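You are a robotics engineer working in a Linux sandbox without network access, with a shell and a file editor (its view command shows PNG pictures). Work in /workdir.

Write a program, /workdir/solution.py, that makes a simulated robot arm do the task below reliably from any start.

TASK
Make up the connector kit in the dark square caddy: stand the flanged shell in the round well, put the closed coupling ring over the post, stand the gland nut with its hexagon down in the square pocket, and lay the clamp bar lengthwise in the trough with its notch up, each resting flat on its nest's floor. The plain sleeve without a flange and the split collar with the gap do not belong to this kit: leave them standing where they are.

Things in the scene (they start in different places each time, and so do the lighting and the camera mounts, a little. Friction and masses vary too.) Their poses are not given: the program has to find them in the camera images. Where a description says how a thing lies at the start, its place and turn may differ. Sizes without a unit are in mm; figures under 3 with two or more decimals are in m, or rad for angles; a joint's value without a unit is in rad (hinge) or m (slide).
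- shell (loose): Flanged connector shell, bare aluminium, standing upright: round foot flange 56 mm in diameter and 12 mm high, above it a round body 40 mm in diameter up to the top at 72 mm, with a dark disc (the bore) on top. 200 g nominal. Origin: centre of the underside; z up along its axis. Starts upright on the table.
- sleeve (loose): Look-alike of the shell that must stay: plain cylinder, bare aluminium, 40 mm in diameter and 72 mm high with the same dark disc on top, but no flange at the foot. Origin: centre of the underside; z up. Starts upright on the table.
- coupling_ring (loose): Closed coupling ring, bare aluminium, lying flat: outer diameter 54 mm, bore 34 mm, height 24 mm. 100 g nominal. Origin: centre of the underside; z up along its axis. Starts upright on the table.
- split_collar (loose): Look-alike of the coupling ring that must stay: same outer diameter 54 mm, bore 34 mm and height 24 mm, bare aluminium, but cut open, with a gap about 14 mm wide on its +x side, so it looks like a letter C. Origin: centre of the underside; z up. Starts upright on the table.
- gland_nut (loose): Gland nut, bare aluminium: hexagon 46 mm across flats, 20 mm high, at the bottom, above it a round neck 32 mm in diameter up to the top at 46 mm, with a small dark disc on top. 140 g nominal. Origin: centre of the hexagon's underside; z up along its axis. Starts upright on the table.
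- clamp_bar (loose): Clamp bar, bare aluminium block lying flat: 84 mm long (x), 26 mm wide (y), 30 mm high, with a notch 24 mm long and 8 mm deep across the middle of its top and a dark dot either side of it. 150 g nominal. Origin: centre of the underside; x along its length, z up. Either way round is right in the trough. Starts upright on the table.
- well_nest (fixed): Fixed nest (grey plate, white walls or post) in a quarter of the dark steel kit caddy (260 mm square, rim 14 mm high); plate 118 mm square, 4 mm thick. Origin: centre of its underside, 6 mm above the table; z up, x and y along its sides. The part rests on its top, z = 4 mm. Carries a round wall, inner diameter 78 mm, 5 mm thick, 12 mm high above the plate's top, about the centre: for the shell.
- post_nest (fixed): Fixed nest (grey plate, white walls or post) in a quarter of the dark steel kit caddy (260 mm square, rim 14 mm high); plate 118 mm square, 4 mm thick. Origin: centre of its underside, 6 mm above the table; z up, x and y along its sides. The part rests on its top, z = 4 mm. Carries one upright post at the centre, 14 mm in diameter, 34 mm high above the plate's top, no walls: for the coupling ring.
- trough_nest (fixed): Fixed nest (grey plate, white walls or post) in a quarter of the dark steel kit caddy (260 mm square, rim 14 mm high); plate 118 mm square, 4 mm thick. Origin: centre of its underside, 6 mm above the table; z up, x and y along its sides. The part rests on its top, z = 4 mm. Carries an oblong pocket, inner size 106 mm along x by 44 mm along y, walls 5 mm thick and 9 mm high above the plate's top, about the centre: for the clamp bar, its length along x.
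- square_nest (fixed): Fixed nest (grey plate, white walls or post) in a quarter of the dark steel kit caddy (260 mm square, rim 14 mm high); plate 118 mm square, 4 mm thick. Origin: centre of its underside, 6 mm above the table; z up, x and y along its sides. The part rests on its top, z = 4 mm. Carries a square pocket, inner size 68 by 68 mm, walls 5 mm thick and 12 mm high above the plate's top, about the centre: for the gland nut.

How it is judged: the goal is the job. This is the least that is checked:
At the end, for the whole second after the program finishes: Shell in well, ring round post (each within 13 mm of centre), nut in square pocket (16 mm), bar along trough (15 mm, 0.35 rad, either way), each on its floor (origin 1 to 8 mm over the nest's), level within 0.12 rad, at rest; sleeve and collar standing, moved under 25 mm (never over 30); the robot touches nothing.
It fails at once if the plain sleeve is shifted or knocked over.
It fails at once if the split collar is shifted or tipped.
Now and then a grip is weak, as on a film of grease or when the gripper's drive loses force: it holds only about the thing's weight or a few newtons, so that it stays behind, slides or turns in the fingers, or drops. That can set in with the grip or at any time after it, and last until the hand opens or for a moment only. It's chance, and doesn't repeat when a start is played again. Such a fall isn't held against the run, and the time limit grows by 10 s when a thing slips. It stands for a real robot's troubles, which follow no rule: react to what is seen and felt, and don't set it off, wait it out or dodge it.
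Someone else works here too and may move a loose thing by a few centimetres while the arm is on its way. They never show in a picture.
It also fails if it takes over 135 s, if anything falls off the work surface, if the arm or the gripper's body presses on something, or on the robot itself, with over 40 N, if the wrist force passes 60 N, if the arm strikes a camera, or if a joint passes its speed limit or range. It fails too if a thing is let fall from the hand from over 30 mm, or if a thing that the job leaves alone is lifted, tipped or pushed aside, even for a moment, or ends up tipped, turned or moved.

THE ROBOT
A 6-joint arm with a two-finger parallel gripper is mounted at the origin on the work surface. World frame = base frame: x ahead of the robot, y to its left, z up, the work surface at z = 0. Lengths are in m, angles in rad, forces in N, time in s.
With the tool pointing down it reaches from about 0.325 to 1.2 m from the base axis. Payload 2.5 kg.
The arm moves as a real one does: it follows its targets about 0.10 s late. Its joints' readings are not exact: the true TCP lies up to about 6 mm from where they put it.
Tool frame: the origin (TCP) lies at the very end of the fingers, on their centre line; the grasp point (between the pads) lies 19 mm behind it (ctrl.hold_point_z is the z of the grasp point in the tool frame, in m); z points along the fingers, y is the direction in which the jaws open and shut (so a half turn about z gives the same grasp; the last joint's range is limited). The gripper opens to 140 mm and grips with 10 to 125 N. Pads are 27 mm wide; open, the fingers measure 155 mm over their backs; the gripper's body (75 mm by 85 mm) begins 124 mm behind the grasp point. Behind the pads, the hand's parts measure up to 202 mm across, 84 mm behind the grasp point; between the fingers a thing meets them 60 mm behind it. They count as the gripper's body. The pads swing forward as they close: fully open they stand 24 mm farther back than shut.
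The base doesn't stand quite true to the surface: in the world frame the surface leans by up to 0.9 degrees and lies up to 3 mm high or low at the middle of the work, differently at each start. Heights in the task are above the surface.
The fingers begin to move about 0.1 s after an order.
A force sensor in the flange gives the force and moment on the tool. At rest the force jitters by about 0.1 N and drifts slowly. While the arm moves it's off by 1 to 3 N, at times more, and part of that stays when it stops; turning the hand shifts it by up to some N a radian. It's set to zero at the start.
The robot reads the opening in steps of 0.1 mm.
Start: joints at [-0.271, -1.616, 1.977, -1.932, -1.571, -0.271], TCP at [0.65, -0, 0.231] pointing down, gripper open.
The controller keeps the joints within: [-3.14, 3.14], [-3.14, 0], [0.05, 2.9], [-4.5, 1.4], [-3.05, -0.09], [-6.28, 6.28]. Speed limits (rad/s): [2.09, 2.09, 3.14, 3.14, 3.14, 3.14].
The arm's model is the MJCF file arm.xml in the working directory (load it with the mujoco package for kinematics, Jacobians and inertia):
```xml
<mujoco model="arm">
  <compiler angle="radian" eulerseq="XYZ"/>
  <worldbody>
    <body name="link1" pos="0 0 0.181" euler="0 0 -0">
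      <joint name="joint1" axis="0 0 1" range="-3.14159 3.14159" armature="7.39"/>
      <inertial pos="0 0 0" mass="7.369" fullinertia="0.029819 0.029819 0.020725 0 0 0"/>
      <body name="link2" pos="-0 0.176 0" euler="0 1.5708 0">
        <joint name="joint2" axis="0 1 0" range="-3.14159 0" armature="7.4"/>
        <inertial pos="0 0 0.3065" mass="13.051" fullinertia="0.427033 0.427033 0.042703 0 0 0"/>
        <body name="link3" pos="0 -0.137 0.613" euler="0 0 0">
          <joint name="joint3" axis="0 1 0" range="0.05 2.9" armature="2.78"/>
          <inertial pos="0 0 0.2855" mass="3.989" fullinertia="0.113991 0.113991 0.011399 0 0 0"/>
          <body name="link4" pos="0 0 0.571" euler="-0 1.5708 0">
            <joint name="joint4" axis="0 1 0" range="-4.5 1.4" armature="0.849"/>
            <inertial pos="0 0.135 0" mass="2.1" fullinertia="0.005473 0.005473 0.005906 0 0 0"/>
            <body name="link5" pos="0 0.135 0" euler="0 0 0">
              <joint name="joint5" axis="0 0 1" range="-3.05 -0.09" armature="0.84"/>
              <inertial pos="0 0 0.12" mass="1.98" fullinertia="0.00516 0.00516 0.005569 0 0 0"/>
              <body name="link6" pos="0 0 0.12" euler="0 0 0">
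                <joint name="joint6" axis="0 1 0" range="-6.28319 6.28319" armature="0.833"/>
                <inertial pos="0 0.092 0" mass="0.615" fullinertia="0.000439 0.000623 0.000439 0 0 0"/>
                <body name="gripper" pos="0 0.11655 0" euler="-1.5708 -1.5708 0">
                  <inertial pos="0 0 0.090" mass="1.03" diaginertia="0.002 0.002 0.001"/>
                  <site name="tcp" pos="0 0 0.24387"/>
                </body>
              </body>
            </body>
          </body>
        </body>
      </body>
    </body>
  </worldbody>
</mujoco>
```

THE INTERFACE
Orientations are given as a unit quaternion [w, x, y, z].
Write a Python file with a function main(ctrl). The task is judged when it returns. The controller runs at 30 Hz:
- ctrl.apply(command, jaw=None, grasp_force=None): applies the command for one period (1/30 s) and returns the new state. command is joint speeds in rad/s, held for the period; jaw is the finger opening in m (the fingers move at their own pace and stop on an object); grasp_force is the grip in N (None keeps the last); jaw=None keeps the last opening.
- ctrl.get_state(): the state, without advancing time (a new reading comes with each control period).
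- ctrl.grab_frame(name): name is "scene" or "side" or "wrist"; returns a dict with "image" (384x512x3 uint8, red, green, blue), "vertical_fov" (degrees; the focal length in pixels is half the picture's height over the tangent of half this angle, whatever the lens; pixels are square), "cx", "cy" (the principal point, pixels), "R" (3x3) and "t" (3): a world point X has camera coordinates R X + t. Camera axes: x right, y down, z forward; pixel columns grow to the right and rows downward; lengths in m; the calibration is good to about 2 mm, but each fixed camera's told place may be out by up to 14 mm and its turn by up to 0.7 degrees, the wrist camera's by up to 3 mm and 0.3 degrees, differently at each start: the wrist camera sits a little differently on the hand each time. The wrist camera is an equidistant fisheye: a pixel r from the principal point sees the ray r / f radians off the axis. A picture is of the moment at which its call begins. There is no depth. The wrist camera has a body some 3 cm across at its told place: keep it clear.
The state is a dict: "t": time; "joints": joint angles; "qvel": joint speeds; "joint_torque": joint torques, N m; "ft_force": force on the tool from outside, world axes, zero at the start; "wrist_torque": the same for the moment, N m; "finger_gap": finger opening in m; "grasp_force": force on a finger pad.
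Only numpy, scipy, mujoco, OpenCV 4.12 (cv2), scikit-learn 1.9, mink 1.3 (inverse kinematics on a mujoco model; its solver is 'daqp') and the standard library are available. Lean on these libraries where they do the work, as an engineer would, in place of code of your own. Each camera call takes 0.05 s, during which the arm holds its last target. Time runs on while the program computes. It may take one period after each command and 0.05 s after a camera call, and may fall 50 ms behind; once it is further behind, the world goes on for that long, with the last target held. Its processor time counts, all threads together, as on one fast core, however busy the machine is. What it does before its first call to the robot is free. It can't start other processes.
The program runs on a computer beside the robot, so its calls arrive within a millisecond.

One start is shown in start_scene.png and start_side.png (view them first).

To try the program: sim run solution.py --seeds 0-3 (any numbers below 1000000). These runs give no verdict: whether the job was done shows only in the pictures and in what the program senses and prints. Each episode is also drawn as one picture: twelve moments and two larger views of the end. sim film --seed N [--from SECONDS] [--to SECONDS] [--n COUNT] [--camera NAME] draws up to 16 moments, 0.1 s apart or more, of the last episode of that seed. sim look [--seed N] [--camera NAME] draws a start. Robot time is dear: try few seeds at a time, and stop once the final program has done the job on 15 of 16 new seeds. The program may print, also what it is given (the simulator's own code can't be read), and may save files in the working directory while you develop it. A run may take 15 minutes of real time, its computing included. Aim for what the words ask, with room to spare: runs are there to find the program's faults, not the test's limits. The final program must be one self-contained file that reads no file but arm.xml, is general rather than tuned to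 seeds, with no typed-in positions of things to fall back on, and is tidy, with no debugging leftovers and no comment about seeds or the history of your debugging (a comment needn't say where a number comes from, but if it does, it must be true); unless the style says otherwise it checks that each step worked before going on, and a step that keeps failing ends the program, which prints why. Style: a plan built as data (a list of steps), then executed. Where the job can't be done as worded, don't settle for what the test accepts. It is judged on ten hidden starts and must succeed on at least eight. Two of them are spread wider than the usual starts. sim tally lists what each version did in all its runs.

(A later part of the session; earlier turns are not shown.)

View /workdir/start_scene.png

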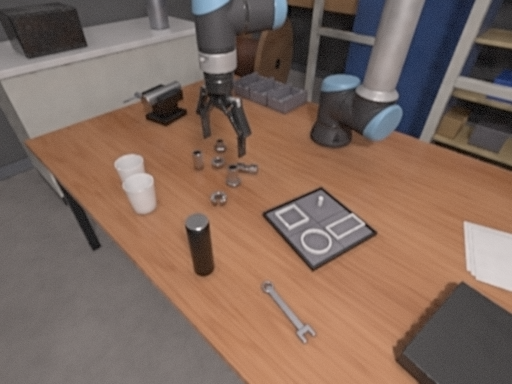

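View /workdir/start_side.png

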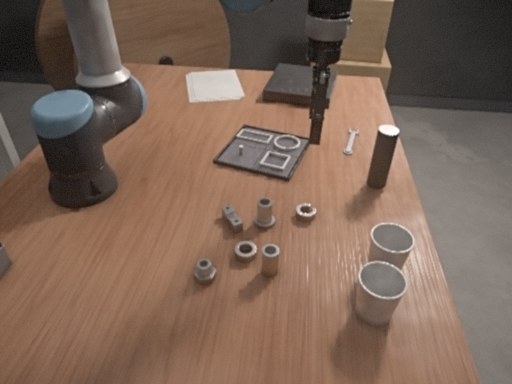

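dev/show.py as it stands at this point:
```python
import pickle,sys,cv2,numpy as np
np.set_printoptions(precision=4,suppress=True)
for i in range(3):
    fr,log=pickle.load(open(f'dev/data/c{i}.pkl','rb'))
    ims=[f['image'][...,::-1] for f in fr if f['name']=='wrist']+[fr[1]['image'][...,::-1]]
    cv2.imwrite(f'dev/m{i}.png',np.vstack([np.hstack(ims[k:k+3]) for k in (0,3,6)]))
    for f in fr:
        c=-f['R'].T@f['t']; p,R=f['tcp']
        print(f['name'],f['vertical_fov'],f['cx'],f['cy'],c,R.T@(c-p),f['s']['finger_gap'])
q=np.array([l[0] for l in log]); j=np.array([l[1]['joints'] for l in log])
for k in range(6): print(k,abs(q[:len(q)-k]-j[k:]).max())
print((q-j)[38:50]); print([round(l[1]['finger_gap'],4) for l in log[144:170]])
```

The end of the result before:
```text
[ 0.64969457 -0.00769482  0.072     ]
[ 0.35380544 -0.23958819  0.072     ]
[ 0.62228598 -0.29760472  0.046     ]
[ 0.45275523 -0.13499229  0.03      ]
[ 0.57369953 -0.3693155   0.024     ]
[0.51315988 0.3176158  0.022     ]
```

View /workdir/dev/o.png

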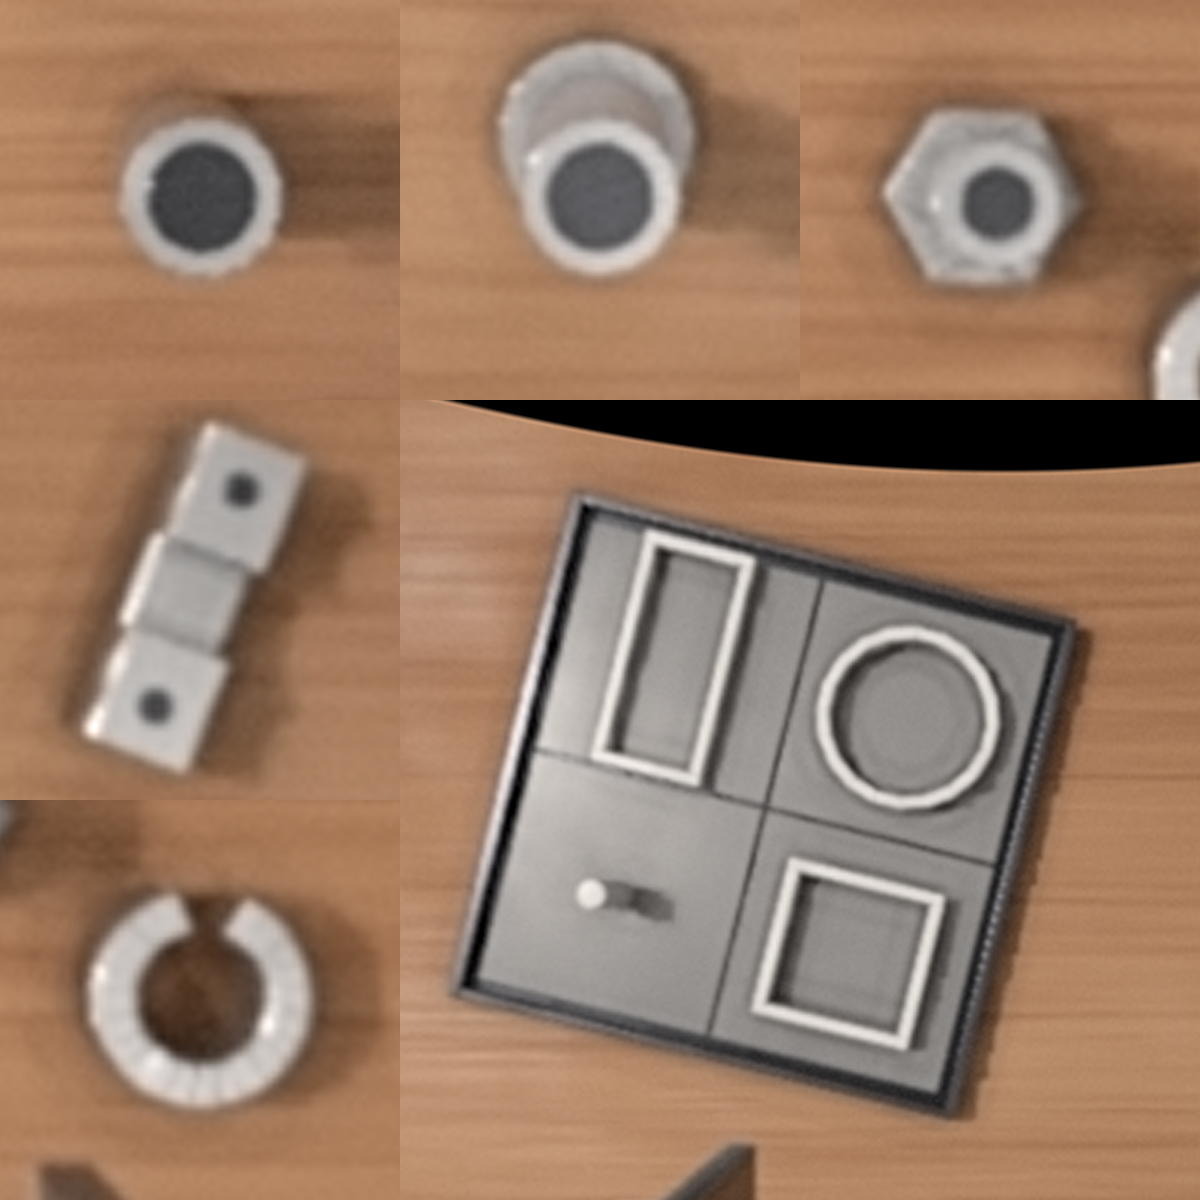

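```bash
cd /workdir; cat > dev/p1_head.py <<'EOF'
"""Make up the connector kit: four parts into their nests, two look-alikes left standing.

Things are found by fitting the outlines of their upward faces to wrist-camera pictures.
The plan is a list of steps (see build_plan); each step checks its own result, and a step
that fails sends the plan back to picking that part.
"""
from collections import Counter
from dataclasses import dataclass, field
from itertools import product

import cv2
import mink
import mujoco
import numpy as np
from scipy.ndimage import gaussian_filter1d, maximum_filter1d
from scipy.optimize import linear_sum_assignment
from scipy.spatial.transform import Rotation

cv2.setNumThreads(1)

DT = 1 / 30
UP = np.array([0.0, 0.0, 1.0])


class StepFailed(Exception):
    """A step did not have the effect it should have had."""


# ---------------------------------------------------------------- geometry

def turn(axis, angle):
    return Rotation.from_euler(axis, angle).as_matrix()


def wrap(angle, period=2 * np.pi):
    return (angle + period / 2) % period - period / 2


def unit(v):
    return v / np.maximum(np.linalg.norm(v, axis=-1, keepdims=True), 1e-12)


@dataclass
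class Pose:
    p: np.ndarray
    R: np.ndarray = field(default_factory=lambda: np.eye(3))

    def __call__(self, points):
        return np.asarray(points) @ self.R.T + self.p

    def __matmul__(self, other):
        return Pose(self(other.p), self.R @ other.R)

    def inverse(self):
        return Pose(-self.p @ self.R, self.R.T)

    @property
    def yaw(self):
        return np.arctan2(self.R[1, 0], self.R[0, 0])

    @property
    def tilt(self):
        return np.arccos(np.clip(self.R[2, 2], -1, 1))


def circle(radius, z, centre=(0, 0), hole=False):
    """Outline samples of a round face: rows of point, direction out of the face, normal."""
    angles = np.linspace(0, 2 * np.pi, max(8, int(radius / 0.0006)), endpoint=False)
    out = np.c_[np.cos(angles), np.sin(angles), 0 * angles]
    return np.c_[radius * out + [*centre, z], -out if hole else out, np.tile(UP, (len(out), 1))]


def polygon(corners, normal=UP, hole=False, spacing=0.004):
    """Outline samples of a flat face whose corners run anticlockwise about its normal."""
    corners, rows = np.asarray(corners, float), []
    for a, b in zip(corners, np.roll(corners, -1, axis=0)):
        count = max(1, round(np.linalg.norm(b - a) / spacing))
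        out = unit(np.cross(b - a, normal)) * (-1 if hole else 1)
        rows += [[*(a + (b - a) * (i + 0.5) / count), *out, *normal] for i in range(count)]
    return np.array(rows)


def rectangle(half_x, half_y, z, x=0.0, **options):
    signs = [(1, 1), (-1, 1), (-1, -1), (1, -1)]
    return polygon([(x + i * half_x, j * half_y, z) for i, j in signs], **options)


def hexagon(across_flats, z):
    angles = np.arange(6) * np.pi / 3
    return polygon(np.c_[np.cos(angles), np.sin(angles), 0 * angles] * across_flats / 3 ** 0.5
                   + z * UP)


@dataclass
class Shape:
    outline: np.ndarray           # edges of the faces that look bright from above
    radius: float = 0.0           # of the footprint
    height: float = 0.0
    period: float = 0.0           # turn about z that gives the same shape; 0 if round
    column: tuple = None          # radius, bottom and top of a body that hides lower edges
    width: float = 0.0            # between the pads
    tip: float = 0.0              # height of the fingertips over the underside when gripping


TUBE_TOP = np.r_[circle(0.020, 0.072), circle(0.014, 0.072, hole=True)]
RING_TOP = np.r_[circle(0.027, 0.024), circle(0.017, 0.024, hole=True)]
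BAR_TOP = np.r_[rectangle(0.015, 0.013, 0.030, 0.027), rectangle(0.015, 0.013, 0.030, -0.027),
                circle(0.0045, 0.030, (0.028, 0), True), circle(0.0045, 0.030, (-0.028, 0), True)]
SHAPES = {
    "shell": Shape(np.r_[TUBE_TOP, circle(0.028, 0.012)], 0.028, 0.072,
                   column=(0.020, 0.012, 0.072), width=0.040, tip=0.024),
    "sleeve": Shape(TUBE_TOP, 0.020, 0.072),
    "ring": Shape(RING_TOP, 0.027, 0.024, width=0.054, tip=0.006),
    "collar": Shape(RING_TOP, 0.027, 0.024),
    "nut": Shape(np.r_[circle(0.016, 0.046), circle(0.009, 0.046, hole=True), hexagon(0.046, 0.020)],
                 0.027, 0.046, np.pi / 3, (0.016, 0.020, 0.046), width=0.032, tip=0.026),
    "bar": Shape(BAR_TOP, 0.044, 0.030, np.pi, width=0.026, tip=0.012),
}
KIT = {"shell": "well", "ring": "post", "nut": "square", "bar": "trough"}

# Nests have their origin at the centre of their floor.
NESTS = {
    "well": Shape(np.r_[circle(0.044, 0.012), circle(0.039, 0.012, hole=True)][::2], 0.044, 0.012),
    "post": Shape(circle(0.007, 0.034), 0.007, 0.034),
    "square": Shape(np.r_[rectangle(0.039, 0.039, 0.012, spacing=0.008),
                          rectangle(0.034, 0.034, 0.012, spacing=0.008, hole=True)], 0.055, 0.012),
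    "trough": Shape(np.r_[rectangle(0.058, 0.027, 0.009, spacing=0.008),
                          rectangle(0.053, 0.022, 0.009, spacing=0.008, hole=True)], 0.064, 0.009),
}
CADDY_HALF = 0.130
NEST_FLOOR = 0.010                # over the table
QUARTERS = 0.060 * np.array([(1, 1, 0), (-1, 1, 0), (-1, -1, 0), (1, -1, 0)])


def finger_setback(gap):
    """How far the fingertips stand behind the TCP at this opening."""
    return 0.1 - np.sqrt(0.1 ** 2 - (gap / 2 - 0.005) ** 2)


def hand_blocks(gap):
    """Convex pieces of the hand, each as points in the tool frame."""
    g, back = gap / 2, finger_setback(gap)
    pieces = [  # pairs of cross-sections: distance behind the TCP, inner y, outer y, half width
        [(back, g, g + 0.008, 0.0135), (back + 0.068, g, g + 0.012, 0.0135)],
        [(back + 0.045, g + 0.004, g + 0.020, 0.0135), (back + 0.075, g + 0.004, g + 0.036, 0.0135)],
        [(back + 0.070, g + 0.004, g + 0.036, 0.018), (0.160, 0.002, 0.068, 0.020)],
        [(0.143, 0.0, 0.045, 0.0375), (0.190, 0.0, 0.045, 0.0375)],
    ]
    return [np.array([(i * half, side * y, -h) for h, *ys, half in piece for y in ys for i in (-1, 1)])
            for piece in pieces for side in (-1, 1)]


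EOF
cat > dev/p2_vision.py <<'EOF'
# ---------------------------------------------------------------- vision

EDGE_CONTRAST = 8.0               # grey levels per pixel at which an edge counts in full
GOOD_FIT = 0.55                   # share of an outline that must lie on edges in the picture


class View:
    """One calibrated picture. Wood is dark in blue, so edges are taken from that channel."""

    def __init__(self, frame, fisheye=True):
        self.R, self.t = np.array(frame["R"]), np.array(frame["t"])
        self.eye = -self.R.T @ self.t
        self.centre = np.array([frame["cx"], frame["cy"]])
        self.fisheye = fisheye
        image = cv2.GaussianBlur(frame["image"].astype(np.float32), (0, 0), 0.7)
        self.focal = image.shape[0] / 2 / np.tan(np.radians(frame["vertical_fov"]) / 2)
        self.blue = np.ascontiguousarray(image[..., 2])
        ratio = (self.blue + 1) / (image[..., 0] + 1)
        wood = np.percentile(ratio[::8, ::8], 25)
        self.grey = np.clip((ratio - wood) / (0.95 - wood), 0, 1)   # 0 on wood, 1 on metal
        self.clear = np.zeros(self.blue.shape, np.float32)
        self.clear[4:-4, 4:-4] = 1

    def project(self, points):
        c = np.asarray(points) @ self.R.T + self.t
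        off_axis = np.maximum(np.hypot(c[..., 0], c[..., 1]), 1e-9)
        scale = (np.arctan2(off_axis, c[..., 2]) / off_axis if self.fisheye
                 else 1 / np.maximum(c[..., 2], 1e-3))
        return self.centre + self.focal * scale[..., None] * c[..., :2]

    def lift(self, pixels, z):
        """The world points at height z that these fisheye pixels show."""
        d = (np.asarray(pixels) - self.centre) / self.focal
        angle = np.linalg.norm(d, axis=-1, keepdims=True)
        rays = np.concatenate([d * np.sinc(angle / np.pi), np.cos(angle)], axis=-1) @ self.R
        return self.eye + rays * (z - self.eye[2]) / rays[..., 2:]

    def hide(self, points):
        """Mark what lies behind the convex hull of these points as not to be seen."""
        hull = cv2.convexHull(np.round(self.project(points)).astype(np.int32))
        cv2.fillConvexPoly(self.clear, hull, 0)
        cv2.polylines(self.clear, [hull], True, 0, 5)

    @staticmethod
    def sample(image, pixels):
        grid = np.atleast_2d(pixels).astype(np.float32)
        values = cv2.remap(image, grid if grid.ndim == 3 else grid[None], None, cv2.INTER_LINEAR)
        return values.reshape(np.shape(pixels)[:-1])

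    def sees(self, points):
        return self.sample(self.clear, self.project(points)) > 0.99

    def exposed(self, shape, pose, points):
        """Which of these points, given in the shape's frame, its own column does not hide."""
        if shape.column is None:
            return np.ones(len(points), bool)
        radius, bottom, top = shape.column
        rays = unit(pose.inverse()(self.eye) - points)
        steps = points[:, None] + rays[:, None] * np.linspace(0.004, 0.08, 20)[:, None]
        inside = ((np.hypot(steps[..., 0], steps[..., 1]) < radius + 0.001)
                  & (steps[..., 2] > bottom) & (steps[..., 2] < top))
        return ~inside.any(axis=1)

    def edges(self, shape, pose, masked=True):
        """The outline that should show: world points, pixels and outward picture normals."""
        local, out, normal = np.split(shape.outline, 3, axis=1)
        points, out, normal = pose(local), out @ pose.R.T, normal @ pose.R.T
        keep = (normal[:, 2] > 0.5) & (np.sum(normal * unit(self.eye - points), axis=1) > 0.15)
        keep &= self.exposed(shape, pose, local)
        if masked:
            keep &= self.sees(points)
        points, along = points[keep], np.cross(out[keep], normal[keep])
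        pixels = self.project(points)
        tangent = unit(self.project(points + 1e-4 * along) - pixels)
        return points, pixels, np.c_[tangent[:, 1], -tangent[:, 0]]

    def find_edges(self, pixels, normals, reach):
        """Offset and strength of the best bright-to-dark step along each normal."""
        steps = np.arange(-reach - 1, reach + 1.1, 0.5)
        profile = self.sample(self.blue, pixels[:, None] + normals[:, None] * steps[:, None])
        fall = profile[:, :-2] - profile[:, 2:]
        steps = steps[2:-2]
        best = np.argmax(fall[:, 1:-1] * np.exp(-0.5 * (steps / reach) ** 2), axis=1)
        before, peak, after = (fall[np.arange(len(best)), best + i] for i in range(3))
        shift = np.clip(0.5 * (after - before) / np.maximum(2 * peak - before - after, 1e-3), -1, 1)
        return steps[best] + 0.5 * shift, np.clip(peak / EDGE_CONTRAST, 0, 1)


def support(shape, pose, views):
    """The share of the visible outline that lies on edges in the pictures."""
    hits = []
    for view in views:
        _, pixels, normals = view.edges(shape, pose)
        if len(pixels):
            offset, strength = view.find_edges(pixels, normals, 2.5)
            hits.extend(strength * np.exp(-0.5 * (offset / 1.2) ** 2))
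    return np.sum(hits) / max(len(hits), 0.3 * len(shape.outline))


def fit(shape, guess, views, z_sigma=0.003, tilt_sigma=0.005, reaches=(4, 3, 2, 2)):
    """Refine a pose by robust least squares on edges; returns the pose and its support.

    The sigmas say how far height and tilt may differ from the guess. A seventh unknown
    takes up the glare by which bright faces look larger than they are.
    """
    prior = 1 / np.array([0.05, 0.05, z_sigma, tilt_sigma, tilt_sigma,
                          1.0 if shape.period else 1e-3, 0.3])
    pose, state = guess, np.zeros(7)
    for reach in reaches:
        rows, errors = [np.diag(prior)], [-prior * state]
        for view in views:
            points, pixels, normals = view.edges(shape, pose)
            if len(points) == 0:
                continue
            offset, strength = view.find_edges(pixels, normals, reach)
            offset -= state[6]
            moved = view.project(points[:, None] + 1e-4 * np.eye(3)) - pixels[:, None]
            slope = np.einsum("nij,nj->ni", moved, normals) / 1e-4
            weight = strength / np.sqrt(1 + (3 * offset / reach) ** 2)
            rows.append(weight[:, None] * np.c_[slope, np.cross(points - pose.p, slope), offset ** 0])
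            errors.append(weight * offset)
        step = np.linalg.lstsq(np.vstack(rows), np.concatenate(errors), rcond=None)[0]
        state += step
        pose = Pose(pose.p + step[:3], Rotation.from_rotvec(step[3:6]).as_matrix() @ pose.R)
    return pose, support(shape, pose, views)


def search(shape, guesses, view, radius, keep=2):
    """Slide each guessed pose sideways by up to radius; returns the best matches."""
    gradient = np.dstack([cv2.Sobel(view.blue, -1, 1, 0), cv2.Sobel(view.blue, -1, 0, 1)]) / 8
    size = np.maximum(np.linalg.norm(gradient, axis=2), EDGE_CONTRAST)
    gradient *= (view.clear / size)[..., None]
    pad = 250
    gradient = cv2.copyMakeBorder(gradient, pad, pad, pad, pad, cv2.BORDER_CONSTANT)
    matches = []
    for guess in guesses:
        points, pixels, normals = view.edges(shape, guess, masked=False)
        if len(points) < 10:
            continue
        middle = points.mean(axis=0)
        span = int(radius * view.focal / np.linalg.norm(middle - view.eye)) + 1
        cells = np.round(pixels).astype(int) + pad
        low, high = cells.min(axis=0), cells.max(axis=0) + 1
        if min(low) < span or any(high + span > gradient.shape[1::-1]):
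            continue
        template = np.zeros((*(high - low)[::-1], 2), np.float32)
        np.add.at(template, tuple((cells - low).T[::-1]), -normals / len(points))
        window = gradient[low[1] - span:high[1] + span, low[0] - span:high[0] + span]
        _, score, _, at = cv2.minMaxLoc(cv2.matchTemplate(window, template, cv2.TM_CCORR))
        shift = view.lift(view.project(middle) + at - span, middle[2]) - middle
        matches.append((score, Pose(guess.p + shift, guess.R)))
    return [pose for _, pose in sorted(matches, key=lambda m: -m[0])[:keep]]


def upright_guesses(shape, position):
    return [Pose(position, turn("z", yaw)) for yaw in np.arange(0, shape.period or 0.1, np.pi / 18)]


def best_fit(shape, guesses, views, radius, keep=2, **sigmas):
    """Search in the first view, then refine in all of them."""
    fits = [fit(shape, pose, views, **sigmas) for pose in search(shape, guesses, views[0], radius, keep)]
    return max(fits, key=lambda f: f[1], default=(guesses[0], 0.0))


def views_of(point, radius, views):
    """The views that show all round this point, the most overhead first."""
    rim = point + circle(radius, 0)[:, :3]
    return sorted((v for v in views if v.sees(rim).mean() > 0.9),
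                  key=lambda v: np.linalg.norm(v.eye - point))


def greyness(shape, pose, views, radius, z):
    """How grey the pictures are at each point of a circle about a part's axis."""
    local = circle(radius, z)[:, :3]
    seen = np.array([v.sees(pose(local)) & v.exposed(shape, pose, local) for v in views])
    grey = np.array([v.sample(v.grey, v.project(pose(local))) for v in views])
    return ((grey * seen).sum(axis=0) / np.maximum(seen.sum(axis=0), 1))[seen.any(axis=0)]


def grey_blobs(view):
    """Outlines of the grey patches of a picture, as pixels."""
    mask = ((view.grey > 0.65) & (view.clear > 0) & (view.blue > 45)).astype(np.uint8)
    mask = cv2.morphologyEx(mask, cv2.MORPH_CLOSE, np.ones((3, 3), np.uint8))
    contours, _ = cv2.findContours(mask, cv2.RETR_EXTERNAL, cv2.CHAIN_APPROX_NONE)
    return [c[:, 0] for c in contours if cv2.contourArea(c) > 80]


def footprints(views, z):
    """Centre, side lengths and turn of the rectangle round each grey patch, taken at height z."""
    for view in views:
        for blob in grey_blobs(view):
            centre, sides, angle = cv2.minAreaRect(view.lift(blob, z)[:, :2].astype(np.float32))
            yield np.array(centre), np.array(sides), np.radians(angle)


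@dataclass
class Caddy:
    pose: Pose                    # at the centre, level with the nests' floors
    layout: dict                  # nest name -> pose in the caddy

    def nest(self, name):
        return self.pose @ self.layout[name]

    def covers(self, points, margin=0.0):
        local = (np.asarray(points)[..., :2] - self.pose.p[:2]) @ self.pose.R[:2, :2]
        return np.abs(local).max(axis=-1) < CADDY_HALF + margin

    @property
    def shape(self):
        rows = []
        for name, at in self.layout.items():
            points, out, normal = np.split(NESTS[name].outline, 3, axis=1)
            rows.append(np.c_[at(points), out @ at.R.T, normal])
        return Shape(np.vstack(rows), period=2 * np.pi)


def find_caddy(views):
    """Try each large grey patch as the caddy, telling its nests apart by their white walls."""
    options = [(name, 0.0) for name in NESTS] + [("trough", np.pi / 2)]
    best, best_score = None, GOOD_FIT
    patches = sorted(footprints(views, NEST_FLOOR), key=lambda f: np.abs(f[1] - 0.255).max())
    for centre, _, angle in patches[:3]:
        pose = Pose(np.r_[centre, NEST_FLOOR], turn("z", angle))
        scores, poses = np.zeros((4, len(options))), {}
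        for (i, quarter), (j, (name, yaw)) in product(enumerate(QUARTERS), enumerate(options)):
            poses[i, j] = Pose(quarter, turn("z", yaw))
            seen = views_of(pose(quarter), 0.05, views)[:1]
            if seen:
                scores[i, j] = best_fit(NESTS[name], [pose @ poses[i, j]], seen, 0.012, reaches=(3, 2))[1]
        scores[:, list(NESTS).index("post")] *= 0.5   # so small an outline matches by chance
        for columns in ([0, 1, 2, 3], [0, 1, 2, 4]):
            quarters, picks = linear_sum_assignment(scores[:, columns], maximize=True)
            caddy = Caddy(pose, {options[columns[k]][0]: poses[i, columns[k]]
                                 for i, k in zip(quarters, picks)})
            seen = views_of(pose.p, 0.07, views)[:4]
            if seen:
                caddy.pose, score = best_fit(caddy.shape, [pose], seen, 0.02, z_sigma=0.01,
                                             tilt_sigma=0.01, reaches=(4, 3, 2, 2, 2))
                if score > best_score:
                    best, best_score = caddy, score
    if best is None:
        raise StepFailed("the caddy was not found")
    return best


def find_parts(views, caddy):
    """Poses of all six parts, with the look-alikes told apart by flange and gap."""
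    spots = []
    for centre, sides, _ in footprints(views, 0.035):
        if (sides.min() > 0.02 and sides.max() < 0.2 and not caddy.covers(centre)
                and all(np.linalg.norm(centre - s) > 0.025 for s in spots)):
            spots.append(centre)
    found = []
    for spot, name in product(spots, ("sleeve", "ring", "nut", "bar")):
        shape = SHAPES[name]
        seen = views_of(np.r_[spot, shape.height], 0.035, views)[:3]
        if seen:
            pose, score = best_fit(shape, upright_guesses(shape, np.r_[spot, 0]), seen, 0.04,
                                   keep=1, z_sigma=0.006)
            if score > GOOD_FIT and abs(pose.p[2]) < 0.018:
                found.append((score * (1 if len(seen) > 1 else 0.8), name, pose, seen))
    families, taken = {"sleeve": [], "ring": [], "nut": [], "bar": []}, []
    for _, name, pose, seen in sorted(found, key=lambda f: -f[0]):
        if all(np.linalg.norm(pose.p[:2] - p) > 0.04 for p in taken):
            families[name].append((pose, seen))
            taken.append(pose.p[:2])
    for name, count in {"sleeve": 2, "ring": 2, "nut": 1, "bar": 1}.items():
        if len(families[name]) < count:
            raise StepFailed(f"found {len(families[name])} of {count} parts shaped like the {name}")

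    def flange(pose, seen):
        return np.median(greyness(SHAPES["shell"], pose, seen, 0.025, 0.012))

    def closed(pose, seen):
        return np.sort(greyness(SHAPES["ring"], pose, seen, 0.022, 0.024))[:2].mean()

    parts = {"nut": families["nut"][0][0], "bar": families["bar"][0][0]}
    for family, mark, names in (("sleeve", flange, ("sleeve", "shell")), ("ring", closed, ("collar", "ring"))):
        pair = sorted(((mark(*f), f[0]) for f in families[family][:2]), key=lambda m: m[0])
        print("DBG marks", names, pair[0][0], pair[1][0], [(f[1], round(f[0],2)) for f in sorted(found, key=lambda f: -f[0])] if family=="ring" else "")
        if not pair[1][0] - pair[0][0] > 0.2:
            raise StepFailed(f"cannot tell the {names[1]} from the {names[0]}")
        parts.update(zip(names, (pose for _, pose in pair)))
    return parts


def find_clutter(wrist_views, fixed_views, caddy, parts):
    """Other things on the table, as discs (x, y, radius, top): space that no picture shows as wood."""
    xs, ys, zs = np.arange(0.25, 1.05, 0.012), np.arange(-0.7, 0.7, 0.012), np.arange(0.04, 0.23, 0.015)
    cells = np.array(list(product(xs, ys)))
    cells = cells[~caddy.covers(cells, 0.03)]
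    for pose in parts.values():
        cells = cells[np.linalg.norm(cells - pose.p[:2], axis=1) > 0.055]
    points = np.concatenate([np.c_[cells, np.full(len(cells), z)] for z in zs])
    sightings = np.zeros(len(points))
    for view in fixed_views + wrist_views:
        slack = 5 if view.fisheye else 17
        solid = cv2.dilate(((view.grey > 0.55) | (view.blue < 30)).astype(np.uint8), np.ones((slack, slack)))
        size = np.array(solid.shape[::-1])
        u, v = np.clip(np.round(view.project(points)), 0, size - 1).astype(int).T
        seen = view.clear[v, u] > 0
        keep = ~seen | (solid[v, u] > 0)
        points, sightings = points[keep], (sightings + seen * view.fisheye)[keep]
    tops = {(x, y): z for x, y, z in points[sightings > 0]}
    return np.array([(x, y, 0.008, z + 0.01) for (x, y), z in tops.items()]).reshape(-1, 4)


EOF
cat > dev/tv.py <<'EOF'
import pickle,time,sys
exec(open('dev/p1_head.py').read()+open('dev/p2_vision.py').read())
np.set_printoptions(precision=4,suppress=True)
for i in range(3):
    fr,_=pickle.load(open(f'dev/data/c{i}.pkl','rb'))
    t=time.time(); vs=[]
    for f in fr[2:]:
        v=View(f); T=Pose(*f['tcp'])
        for b in hand_blocks(f['s']['finger_gap']): v.hide(T(b))
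        vs.append(v)
    t1=time.time(); c=find_caddy(vs); t2=time.time(); print(c.pose.p,c.pose.R[:,2],support(c.shape,c.pose,vs))
    P=find_parts(vs,c); t3=time.time(); cl=find_clutter(vs,[View(f,False) for f in fr[:2]],c,P)
    print(t1-t,t2-t1,t3-t2,time.time()-t3,len(cl))
    for n,p in P.items(): print(n,p.p,[ (fit(SHAPES[n],p,[v],z_sigma=1e-5)[0].p-p.p)[:2]*1e3 for v in views_of(p.p,.04,vs)][:4])
    ims=[]
    for f,v in zip(fr[2:],vs):
        im=f['image'][...,::-1].copy(); im[v.clear==0,1]+=50
        for s,p in [(c.shape,c.pose)]+[(SHAPES[n],p) for n,p in P.items()]:
            for u in v.edges(s,p)[1]: im[int(u[1]+.5),int(u[0]+.5)]=(0,0,255)
        ims.append(im)
    m=np.zeros_like(im)
    g=lambda p:(int(256-p[1]*350),int(384-(p[0]-.1)*350))
    for x,y,r,z in cl: cv2.circle(m,g((x,y)),2,(int(z*1000),)*3,-1)
    for n,p in P.items(): cv2.putText(m,n,g(p.p),0,.4,(0,255,0))
    ims.append(m)
    cv2.imwrite(f'dev/m{i}.png',np.vstack([np.hstack(ims[k:k+3]) for k in (0,3,6)]))
EOF
OMP_NUM_THREADS=1 python dev/tv.py
```

View /workdir/dev/m0.png

```text
[0.5107 0.3364 0.014 ] [-0.0125 -0.0192  0.9997] 0.8791793398126518
DBG marks ('sleeve', 'shell') 0.01601227931678295 0.8140904009342194 
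DBG marks ('collar', 'ring') 0.1681685745716095 0.9372253020604451 [('sleeve', np.float64(0.94)), ('sleeve', np.float64(0.94)), ('sleeve', np.float64(0.94)), ('ring', np.float64(0.9)), ('nut', np.float64(0.87)), ('ring', np.float64(0.86)), ('bar', np.float64(0.85)), ('sleeve', np.float64(0.7)), ('ring', np.float64(0.51)), ('nut', np.float64(0.49))]
0.061285972595214844 0.997727632522583 2.1606080532073975 0.06253814697265625 872
nut [ 0.6213 -0.2973 -0.0013] [array([0.173 , 0.5554]), array([ 0.6255, -1.2546]), array([-0.2525,  0.6323]), array([-1.0893,  1.5103])]
bar [ 0.4531 -0.1347 -0.0026] [array([ 0.8851, -0.1337]), array([ 0.2118, -0.2974]), array([-1.5228,  0.4765])]
sleeve [ 0.651  -0.0084  0.0017] [array([-0.2254,  0.2997]), array([ 0.6072, -0.0905]), array([-0.3018, -0.1584]), array([ 1.1688, -0.0889])]
shell [ 0.3522 -0.2378 -0.0023] [array([0.2188, 0.7748])]
collar [ 0.5738 -0.3716 -0.0034] [array([-0.168 ,  1.0883]), array([ 0.8072, -0.6501]), array([-0.5922,  0.8918]), array([-0.2636, -0.1598])]
ring [ 0.4567 -0.0372 -0.0027] [array([-0.0591, -0.2712]), array([1.1337, 0.3123]), array([-1.6291,  0.1159])]
[0.4211 0.346  0.0138] [ 0.0106 -0.0136  0.9999] 0.8968618779035171
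DBG marks ('sleeve', 'shell') 0.0745471641421318 0.8274374604225159 
DBG marks ('collar', 'ring') 0.1702499787012736 0.9353413979212444 [('sleeve', np.float64(0.97)), ('sleeve', np.float64(0.97)), ('sleeve', np.float64(0.95)), ('ring', np.float64(0.95)), ('bar', np.float64(0.93)), ('nut', np.float64(0.93)), ('sleeve', np.float64(0.92)), ('sleeve', np.float64(0.92)), ('ring', np.float64(0.88)), ('ring', np.float64(0.47))]
0.029025793075561523 0.8723468780517578 2.031275749206543 0.07193183898925781 912
nut [ 0.366  -0.3103  0.0017] [array([-0.0555, -0.0077]), array([0.1378, 0.0895])]
bar [0.6478 0.0625 0.0017] [array([-0.3485,  0.1661]), array([0.0947, 0.2716]), array([ 0.2519, -0.5427]), array([-0.7971,  1.4633])]
sleeve [ 0.4304 -0.0558  0.0019] [array([ 0.2581, -0.2912]), array([-0.0614,  0.191 ]), array([-0.3563,  0.291 ])]
shell [ 0.4861 -0.3064  0.0016] [array([-0.3574,  0.3131]), array([-0.1683,  0.2774]), array([-1.0729,  1.9762])]
collar [ 0.4627 -0.173  -0.0001] [array([-0.1039,  0.1795]), array([ 0.2509, -0.5817]), array([-0.3052,  0.8408])]
ring [ 0.5888 -0.1355  0.001 ] [array([-0.0135,  0.1921]), array([-0.4838,  0.3459]), array([ 0.4319, -0.646 ]), array([ 0.6591, -0.0402])]
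[0.5253 0.2932 0.0195] [-0.0038 -0.0228  0.9997] 0.9089251981579491
DBG marks ('sleeve', 'shell') 0.015620509783426922 0.8837745189666748 
DBG marks ('collar', 'ring') 0.12243240078290303 0.936671257019043 [('ring', np.float64(0.96)), ('sleeve', np.float64(0.95)), ('sleeve', np.float64(0.95)), ('sleeve', np.float64(0.95)), ('sleeve', np.float64(0.93)), ('sleeve', np.float64(0.93)), ('nut', np.float64(0.89)), ('bar', np.float64(0.89)), ('ring', np.float64(0.87)), ('sleeve', np.float64(0.76)), ('bar', np.float64(0.51))]
0.031815528869628906 0.9862816333770752 2.1210124492645264 0.06519269943237305 852
nut [ 0.5542 -0.1485  0.0027] [array([-0.5187,  0.0327]), array([ 0.2223, -0.1377]), array([ 0.3675, -0.3629]), array([-0.5484,  0.7017])]
bar [ 0.5164 -0.2739 -0.0002] [array([-0.0819, -0.13  ]), array([ 0.378 , -0.5253]), array([-0.4753,  1.1229]), array([-0.5154,  2.5542])]
sleeve [ 0.6641 -0.2762  0.002 ] [array([-0.0153,  0.0829]), array([ 0.3772, -0.3108]), array([-0.502,  0.482]), array([ 1.4163, -0.8103])]
shell [ 0.387  -0.2868 -0.0003] [array([0.0283, 0.5374]), array([0.6107, 0.3715]), array([0.7794, 6.2511])]
collar [ 0.4708 -0.058   0.003 ] [array([ 0.2928, -0.2961]), array([-0.0469, -0.029 ]), array([-0.2068,  0.8956])]
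ring [0.513  0.0178 0.0023] [array([ 0.5824, -0.1882]), array([-0.5788,  0.0762]), array([-0.1059,  0.156 ]), array([0.1032, 1.2259])]
```

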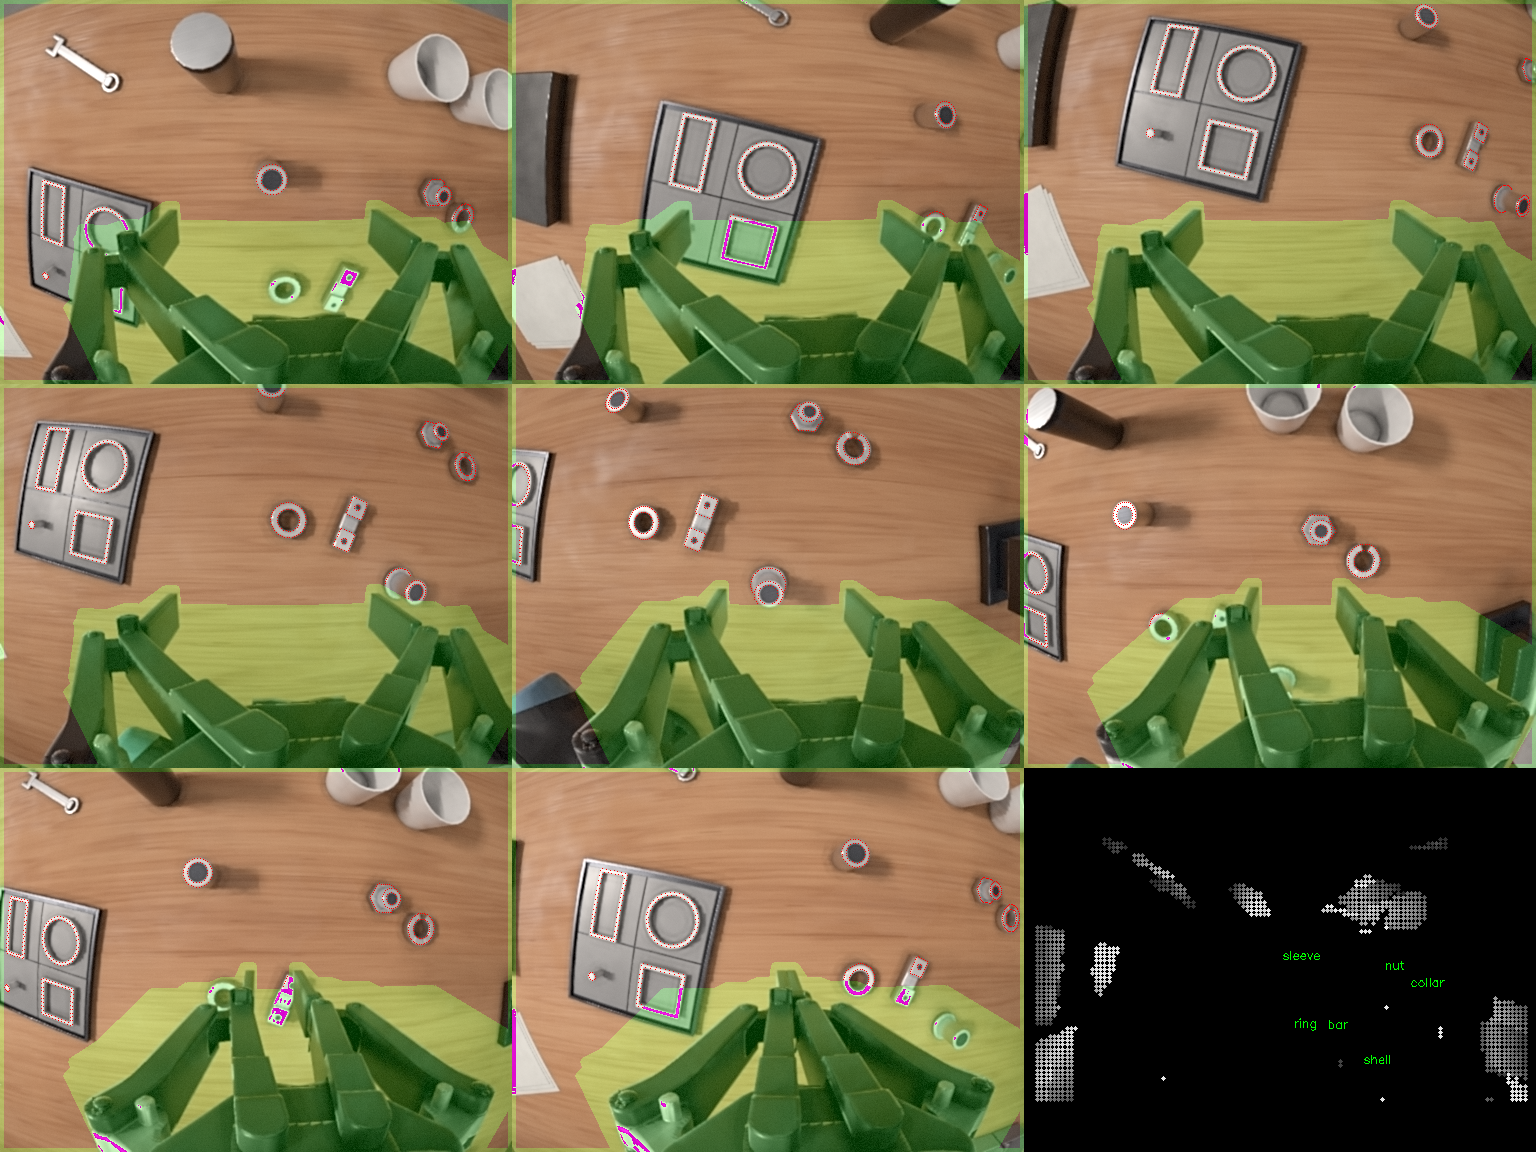

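```bash
cd /workdir; python - <<'EOF'
s=open('dev/p1_head.py').read()
a=s.index('    pieces = ['); b=s.index('    return [np.array([(i * half')
s=s[:a]+'''    pieces = [  # pairs of cross-sections: distance behind the TCP, inner y, outer y, half width
        [(back, g, g + 0.008, 0.0135), (back + 0.068, g, g + 0.012, 0.0135)],
        [(back + 0.045, g + 0.004, g + 0.020, 0.0135), (back + 0.070, g + 0.004, g + 0.036, 0.0135)],
        [(back + 0.060, g + 0.008, g + 0.036, 0.016), (0.150, 0.006, 0.078, 0.016)],
        [(0.150, 0.0, 0.078, 0.010), (0.160, 0.0, 0.078, 0.010)],
    ]
'''+s[b:]
open('dev/p1_head.py','w').write(s)
s=open('dev/p2_vision.py').read()
a=s.index('    gradient = np.dstack([cv2.Sobel'); b=s.index('    matches = []')
s=s[:a]+'    gradient = view.gradient\n'+s[b:]
s=s.replace("np.round(pixels).astype(int) + pad","np.round(pixels).astype(int) + BORDER")
s=s.replace('''    @staticmethod
    def sample''','''    @cached_property
    def gradient(self):
        """Edge directions, of unit length where the contrast is full, inside a blank border."""
        slope = np.dstack([cv2.Sobel(self.blue, -1, 1, 0), cv2.Sobel(self.blue, -1, 0, 1)]) / 8
        slope *= (self.clear / np.maximum(np.linalg.norm(slope, axis=2), EDGE_CONTRAST))[..., None]
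        return cv2.copyMakeBorder(slope, *[BORDER] * 4, cv2.BORDER_CONSTANT)

    @staticmethod
    def sample''')
s=s.replace("\n\n\nclass View","\nBORDER = 200                      # pixels by which a search may overhang the picture\n\n\nclass View")
s=s.replace("points[sightings > 0]","points[sightings > 1]")
s=s.replace("(0.25, 1.05, 0.012)","(0.3, 1.05, 0.012)")
s=s.replace('''    return np.array([(x, y, 0.008, z + 0.01) for (x, y), z in tops.items()]).reshape(-1, 4)''','''    discs = np.array([(x, y, 0.008, z + 0.01) for (x, y), z in tops.items()]).reshape(-1, 4)
    return discs[(cdist(discs[:, :2], discs[:, :2]) < 0.026).sum(axis=1) > 4]   # without specks''')
open('dev/p2_vision.py','w').write(s)
s=open('dev/p1_head.py').read()
s=s.replace("from itertools","from functools import cached_property\nfrom itertools").replace("from scipy.spatial.transform","from scipy.spatial.distance import cdist\nfrom scipy.spatial.transform")
open('dev/p1_head.py','w').write(s)
EOF
sed -i 's/im\[v.clear==0,1\]+=50/im[v.clear==0,1]|=128/' dev/tv.py; OMP_NUM_THREADS=1 python dev/tv.py | grep -v array
```

View /workdir/dev/m1.png

```text
[0.5106 0.3364 0.0141] [-0.0115 -0.0196  0.9997] 0.8703315571228202
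DBG marks ('sleeve', 'shell') 0.01601227931678295 0.9548875689506531 
DBG marks ('collar', 'ring') 0.1681685745716095 0.937153975168864 [('sleeve', np.float64(0.94)), ('sleeve', np.float64(0.94)), ('sleeve', np.float64(0.94)), ('ring', np.float64(0.9)), ('nut', np.float64(0.87)), ('ring', np.float64(0.86)), ('bar', np.float64(0.85)), ('sleeve', np.float64(0.78)), ('sleeve', np.float64(0.78)), ('sleeve', np.float64(0.7)), ('ring', np.float64(0.44))]
0.06369829177856445 0.444657564163208 1.7963643074035645 0.07087182998657227 532
[0.4211 0.346  0.0137] [ 0.0103 -0.0137  0.9999] 0.9056531926097172
DBG marks ('sleeve', 'shell') 0.0745471641421318 0.8274374604225159 
DBG marks ('collar', 'ring') 0.14528756340344748 0.9352870384852092 [('sleeve', np.float64(0.97)), ('sleeve', np.float64(0.97)), ('sleeve', np.float64(0.95)), ('ring', np.float64(0.95)), ('bar', np.float64(0.93)), ('nut', np.float64(0.93)), ('sleeve', np.float64(0.93)), ('sleeve', np.float64(0.92)), ('ring', np.float64(0.88)), ('bar', np.float64(0.58)), ('bar', np.float64(0.48)), ('ring', np.float64(0.48))]
0.03786945343017578 0.3621196746826172 1.8295562267303467 0.07280564308166504 469
[0.5252 0.2933 0.0195] [-0.0035 -0.0223  0.9997] 0.9072022412832925
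DBG marks ('sleeve', 'shell') 0.015620509783426922 0.8837745189666748 
DBG marks ('collar', 'ring') 0.1382302592198054 0.9221449693044026 [('sleeve', np.float64(0.95)), ('sleeve', np.float64(0.95)), ('ring', np.float64(0.95)), ('sleeve', np.float64(0.95)), ('sleeve', np.float64(0.93)), ('sleeve', np.float64(0.93)), ('bar', np.float64(0.91)), ('nut', np.float64(0.89)), ('ring', np.float64(0.87)), ('sleeve', np.float64(0.76))]
0.032389163970947266 0.4318516254425049 1.7479944229125977 0.06257295608520508 451
```

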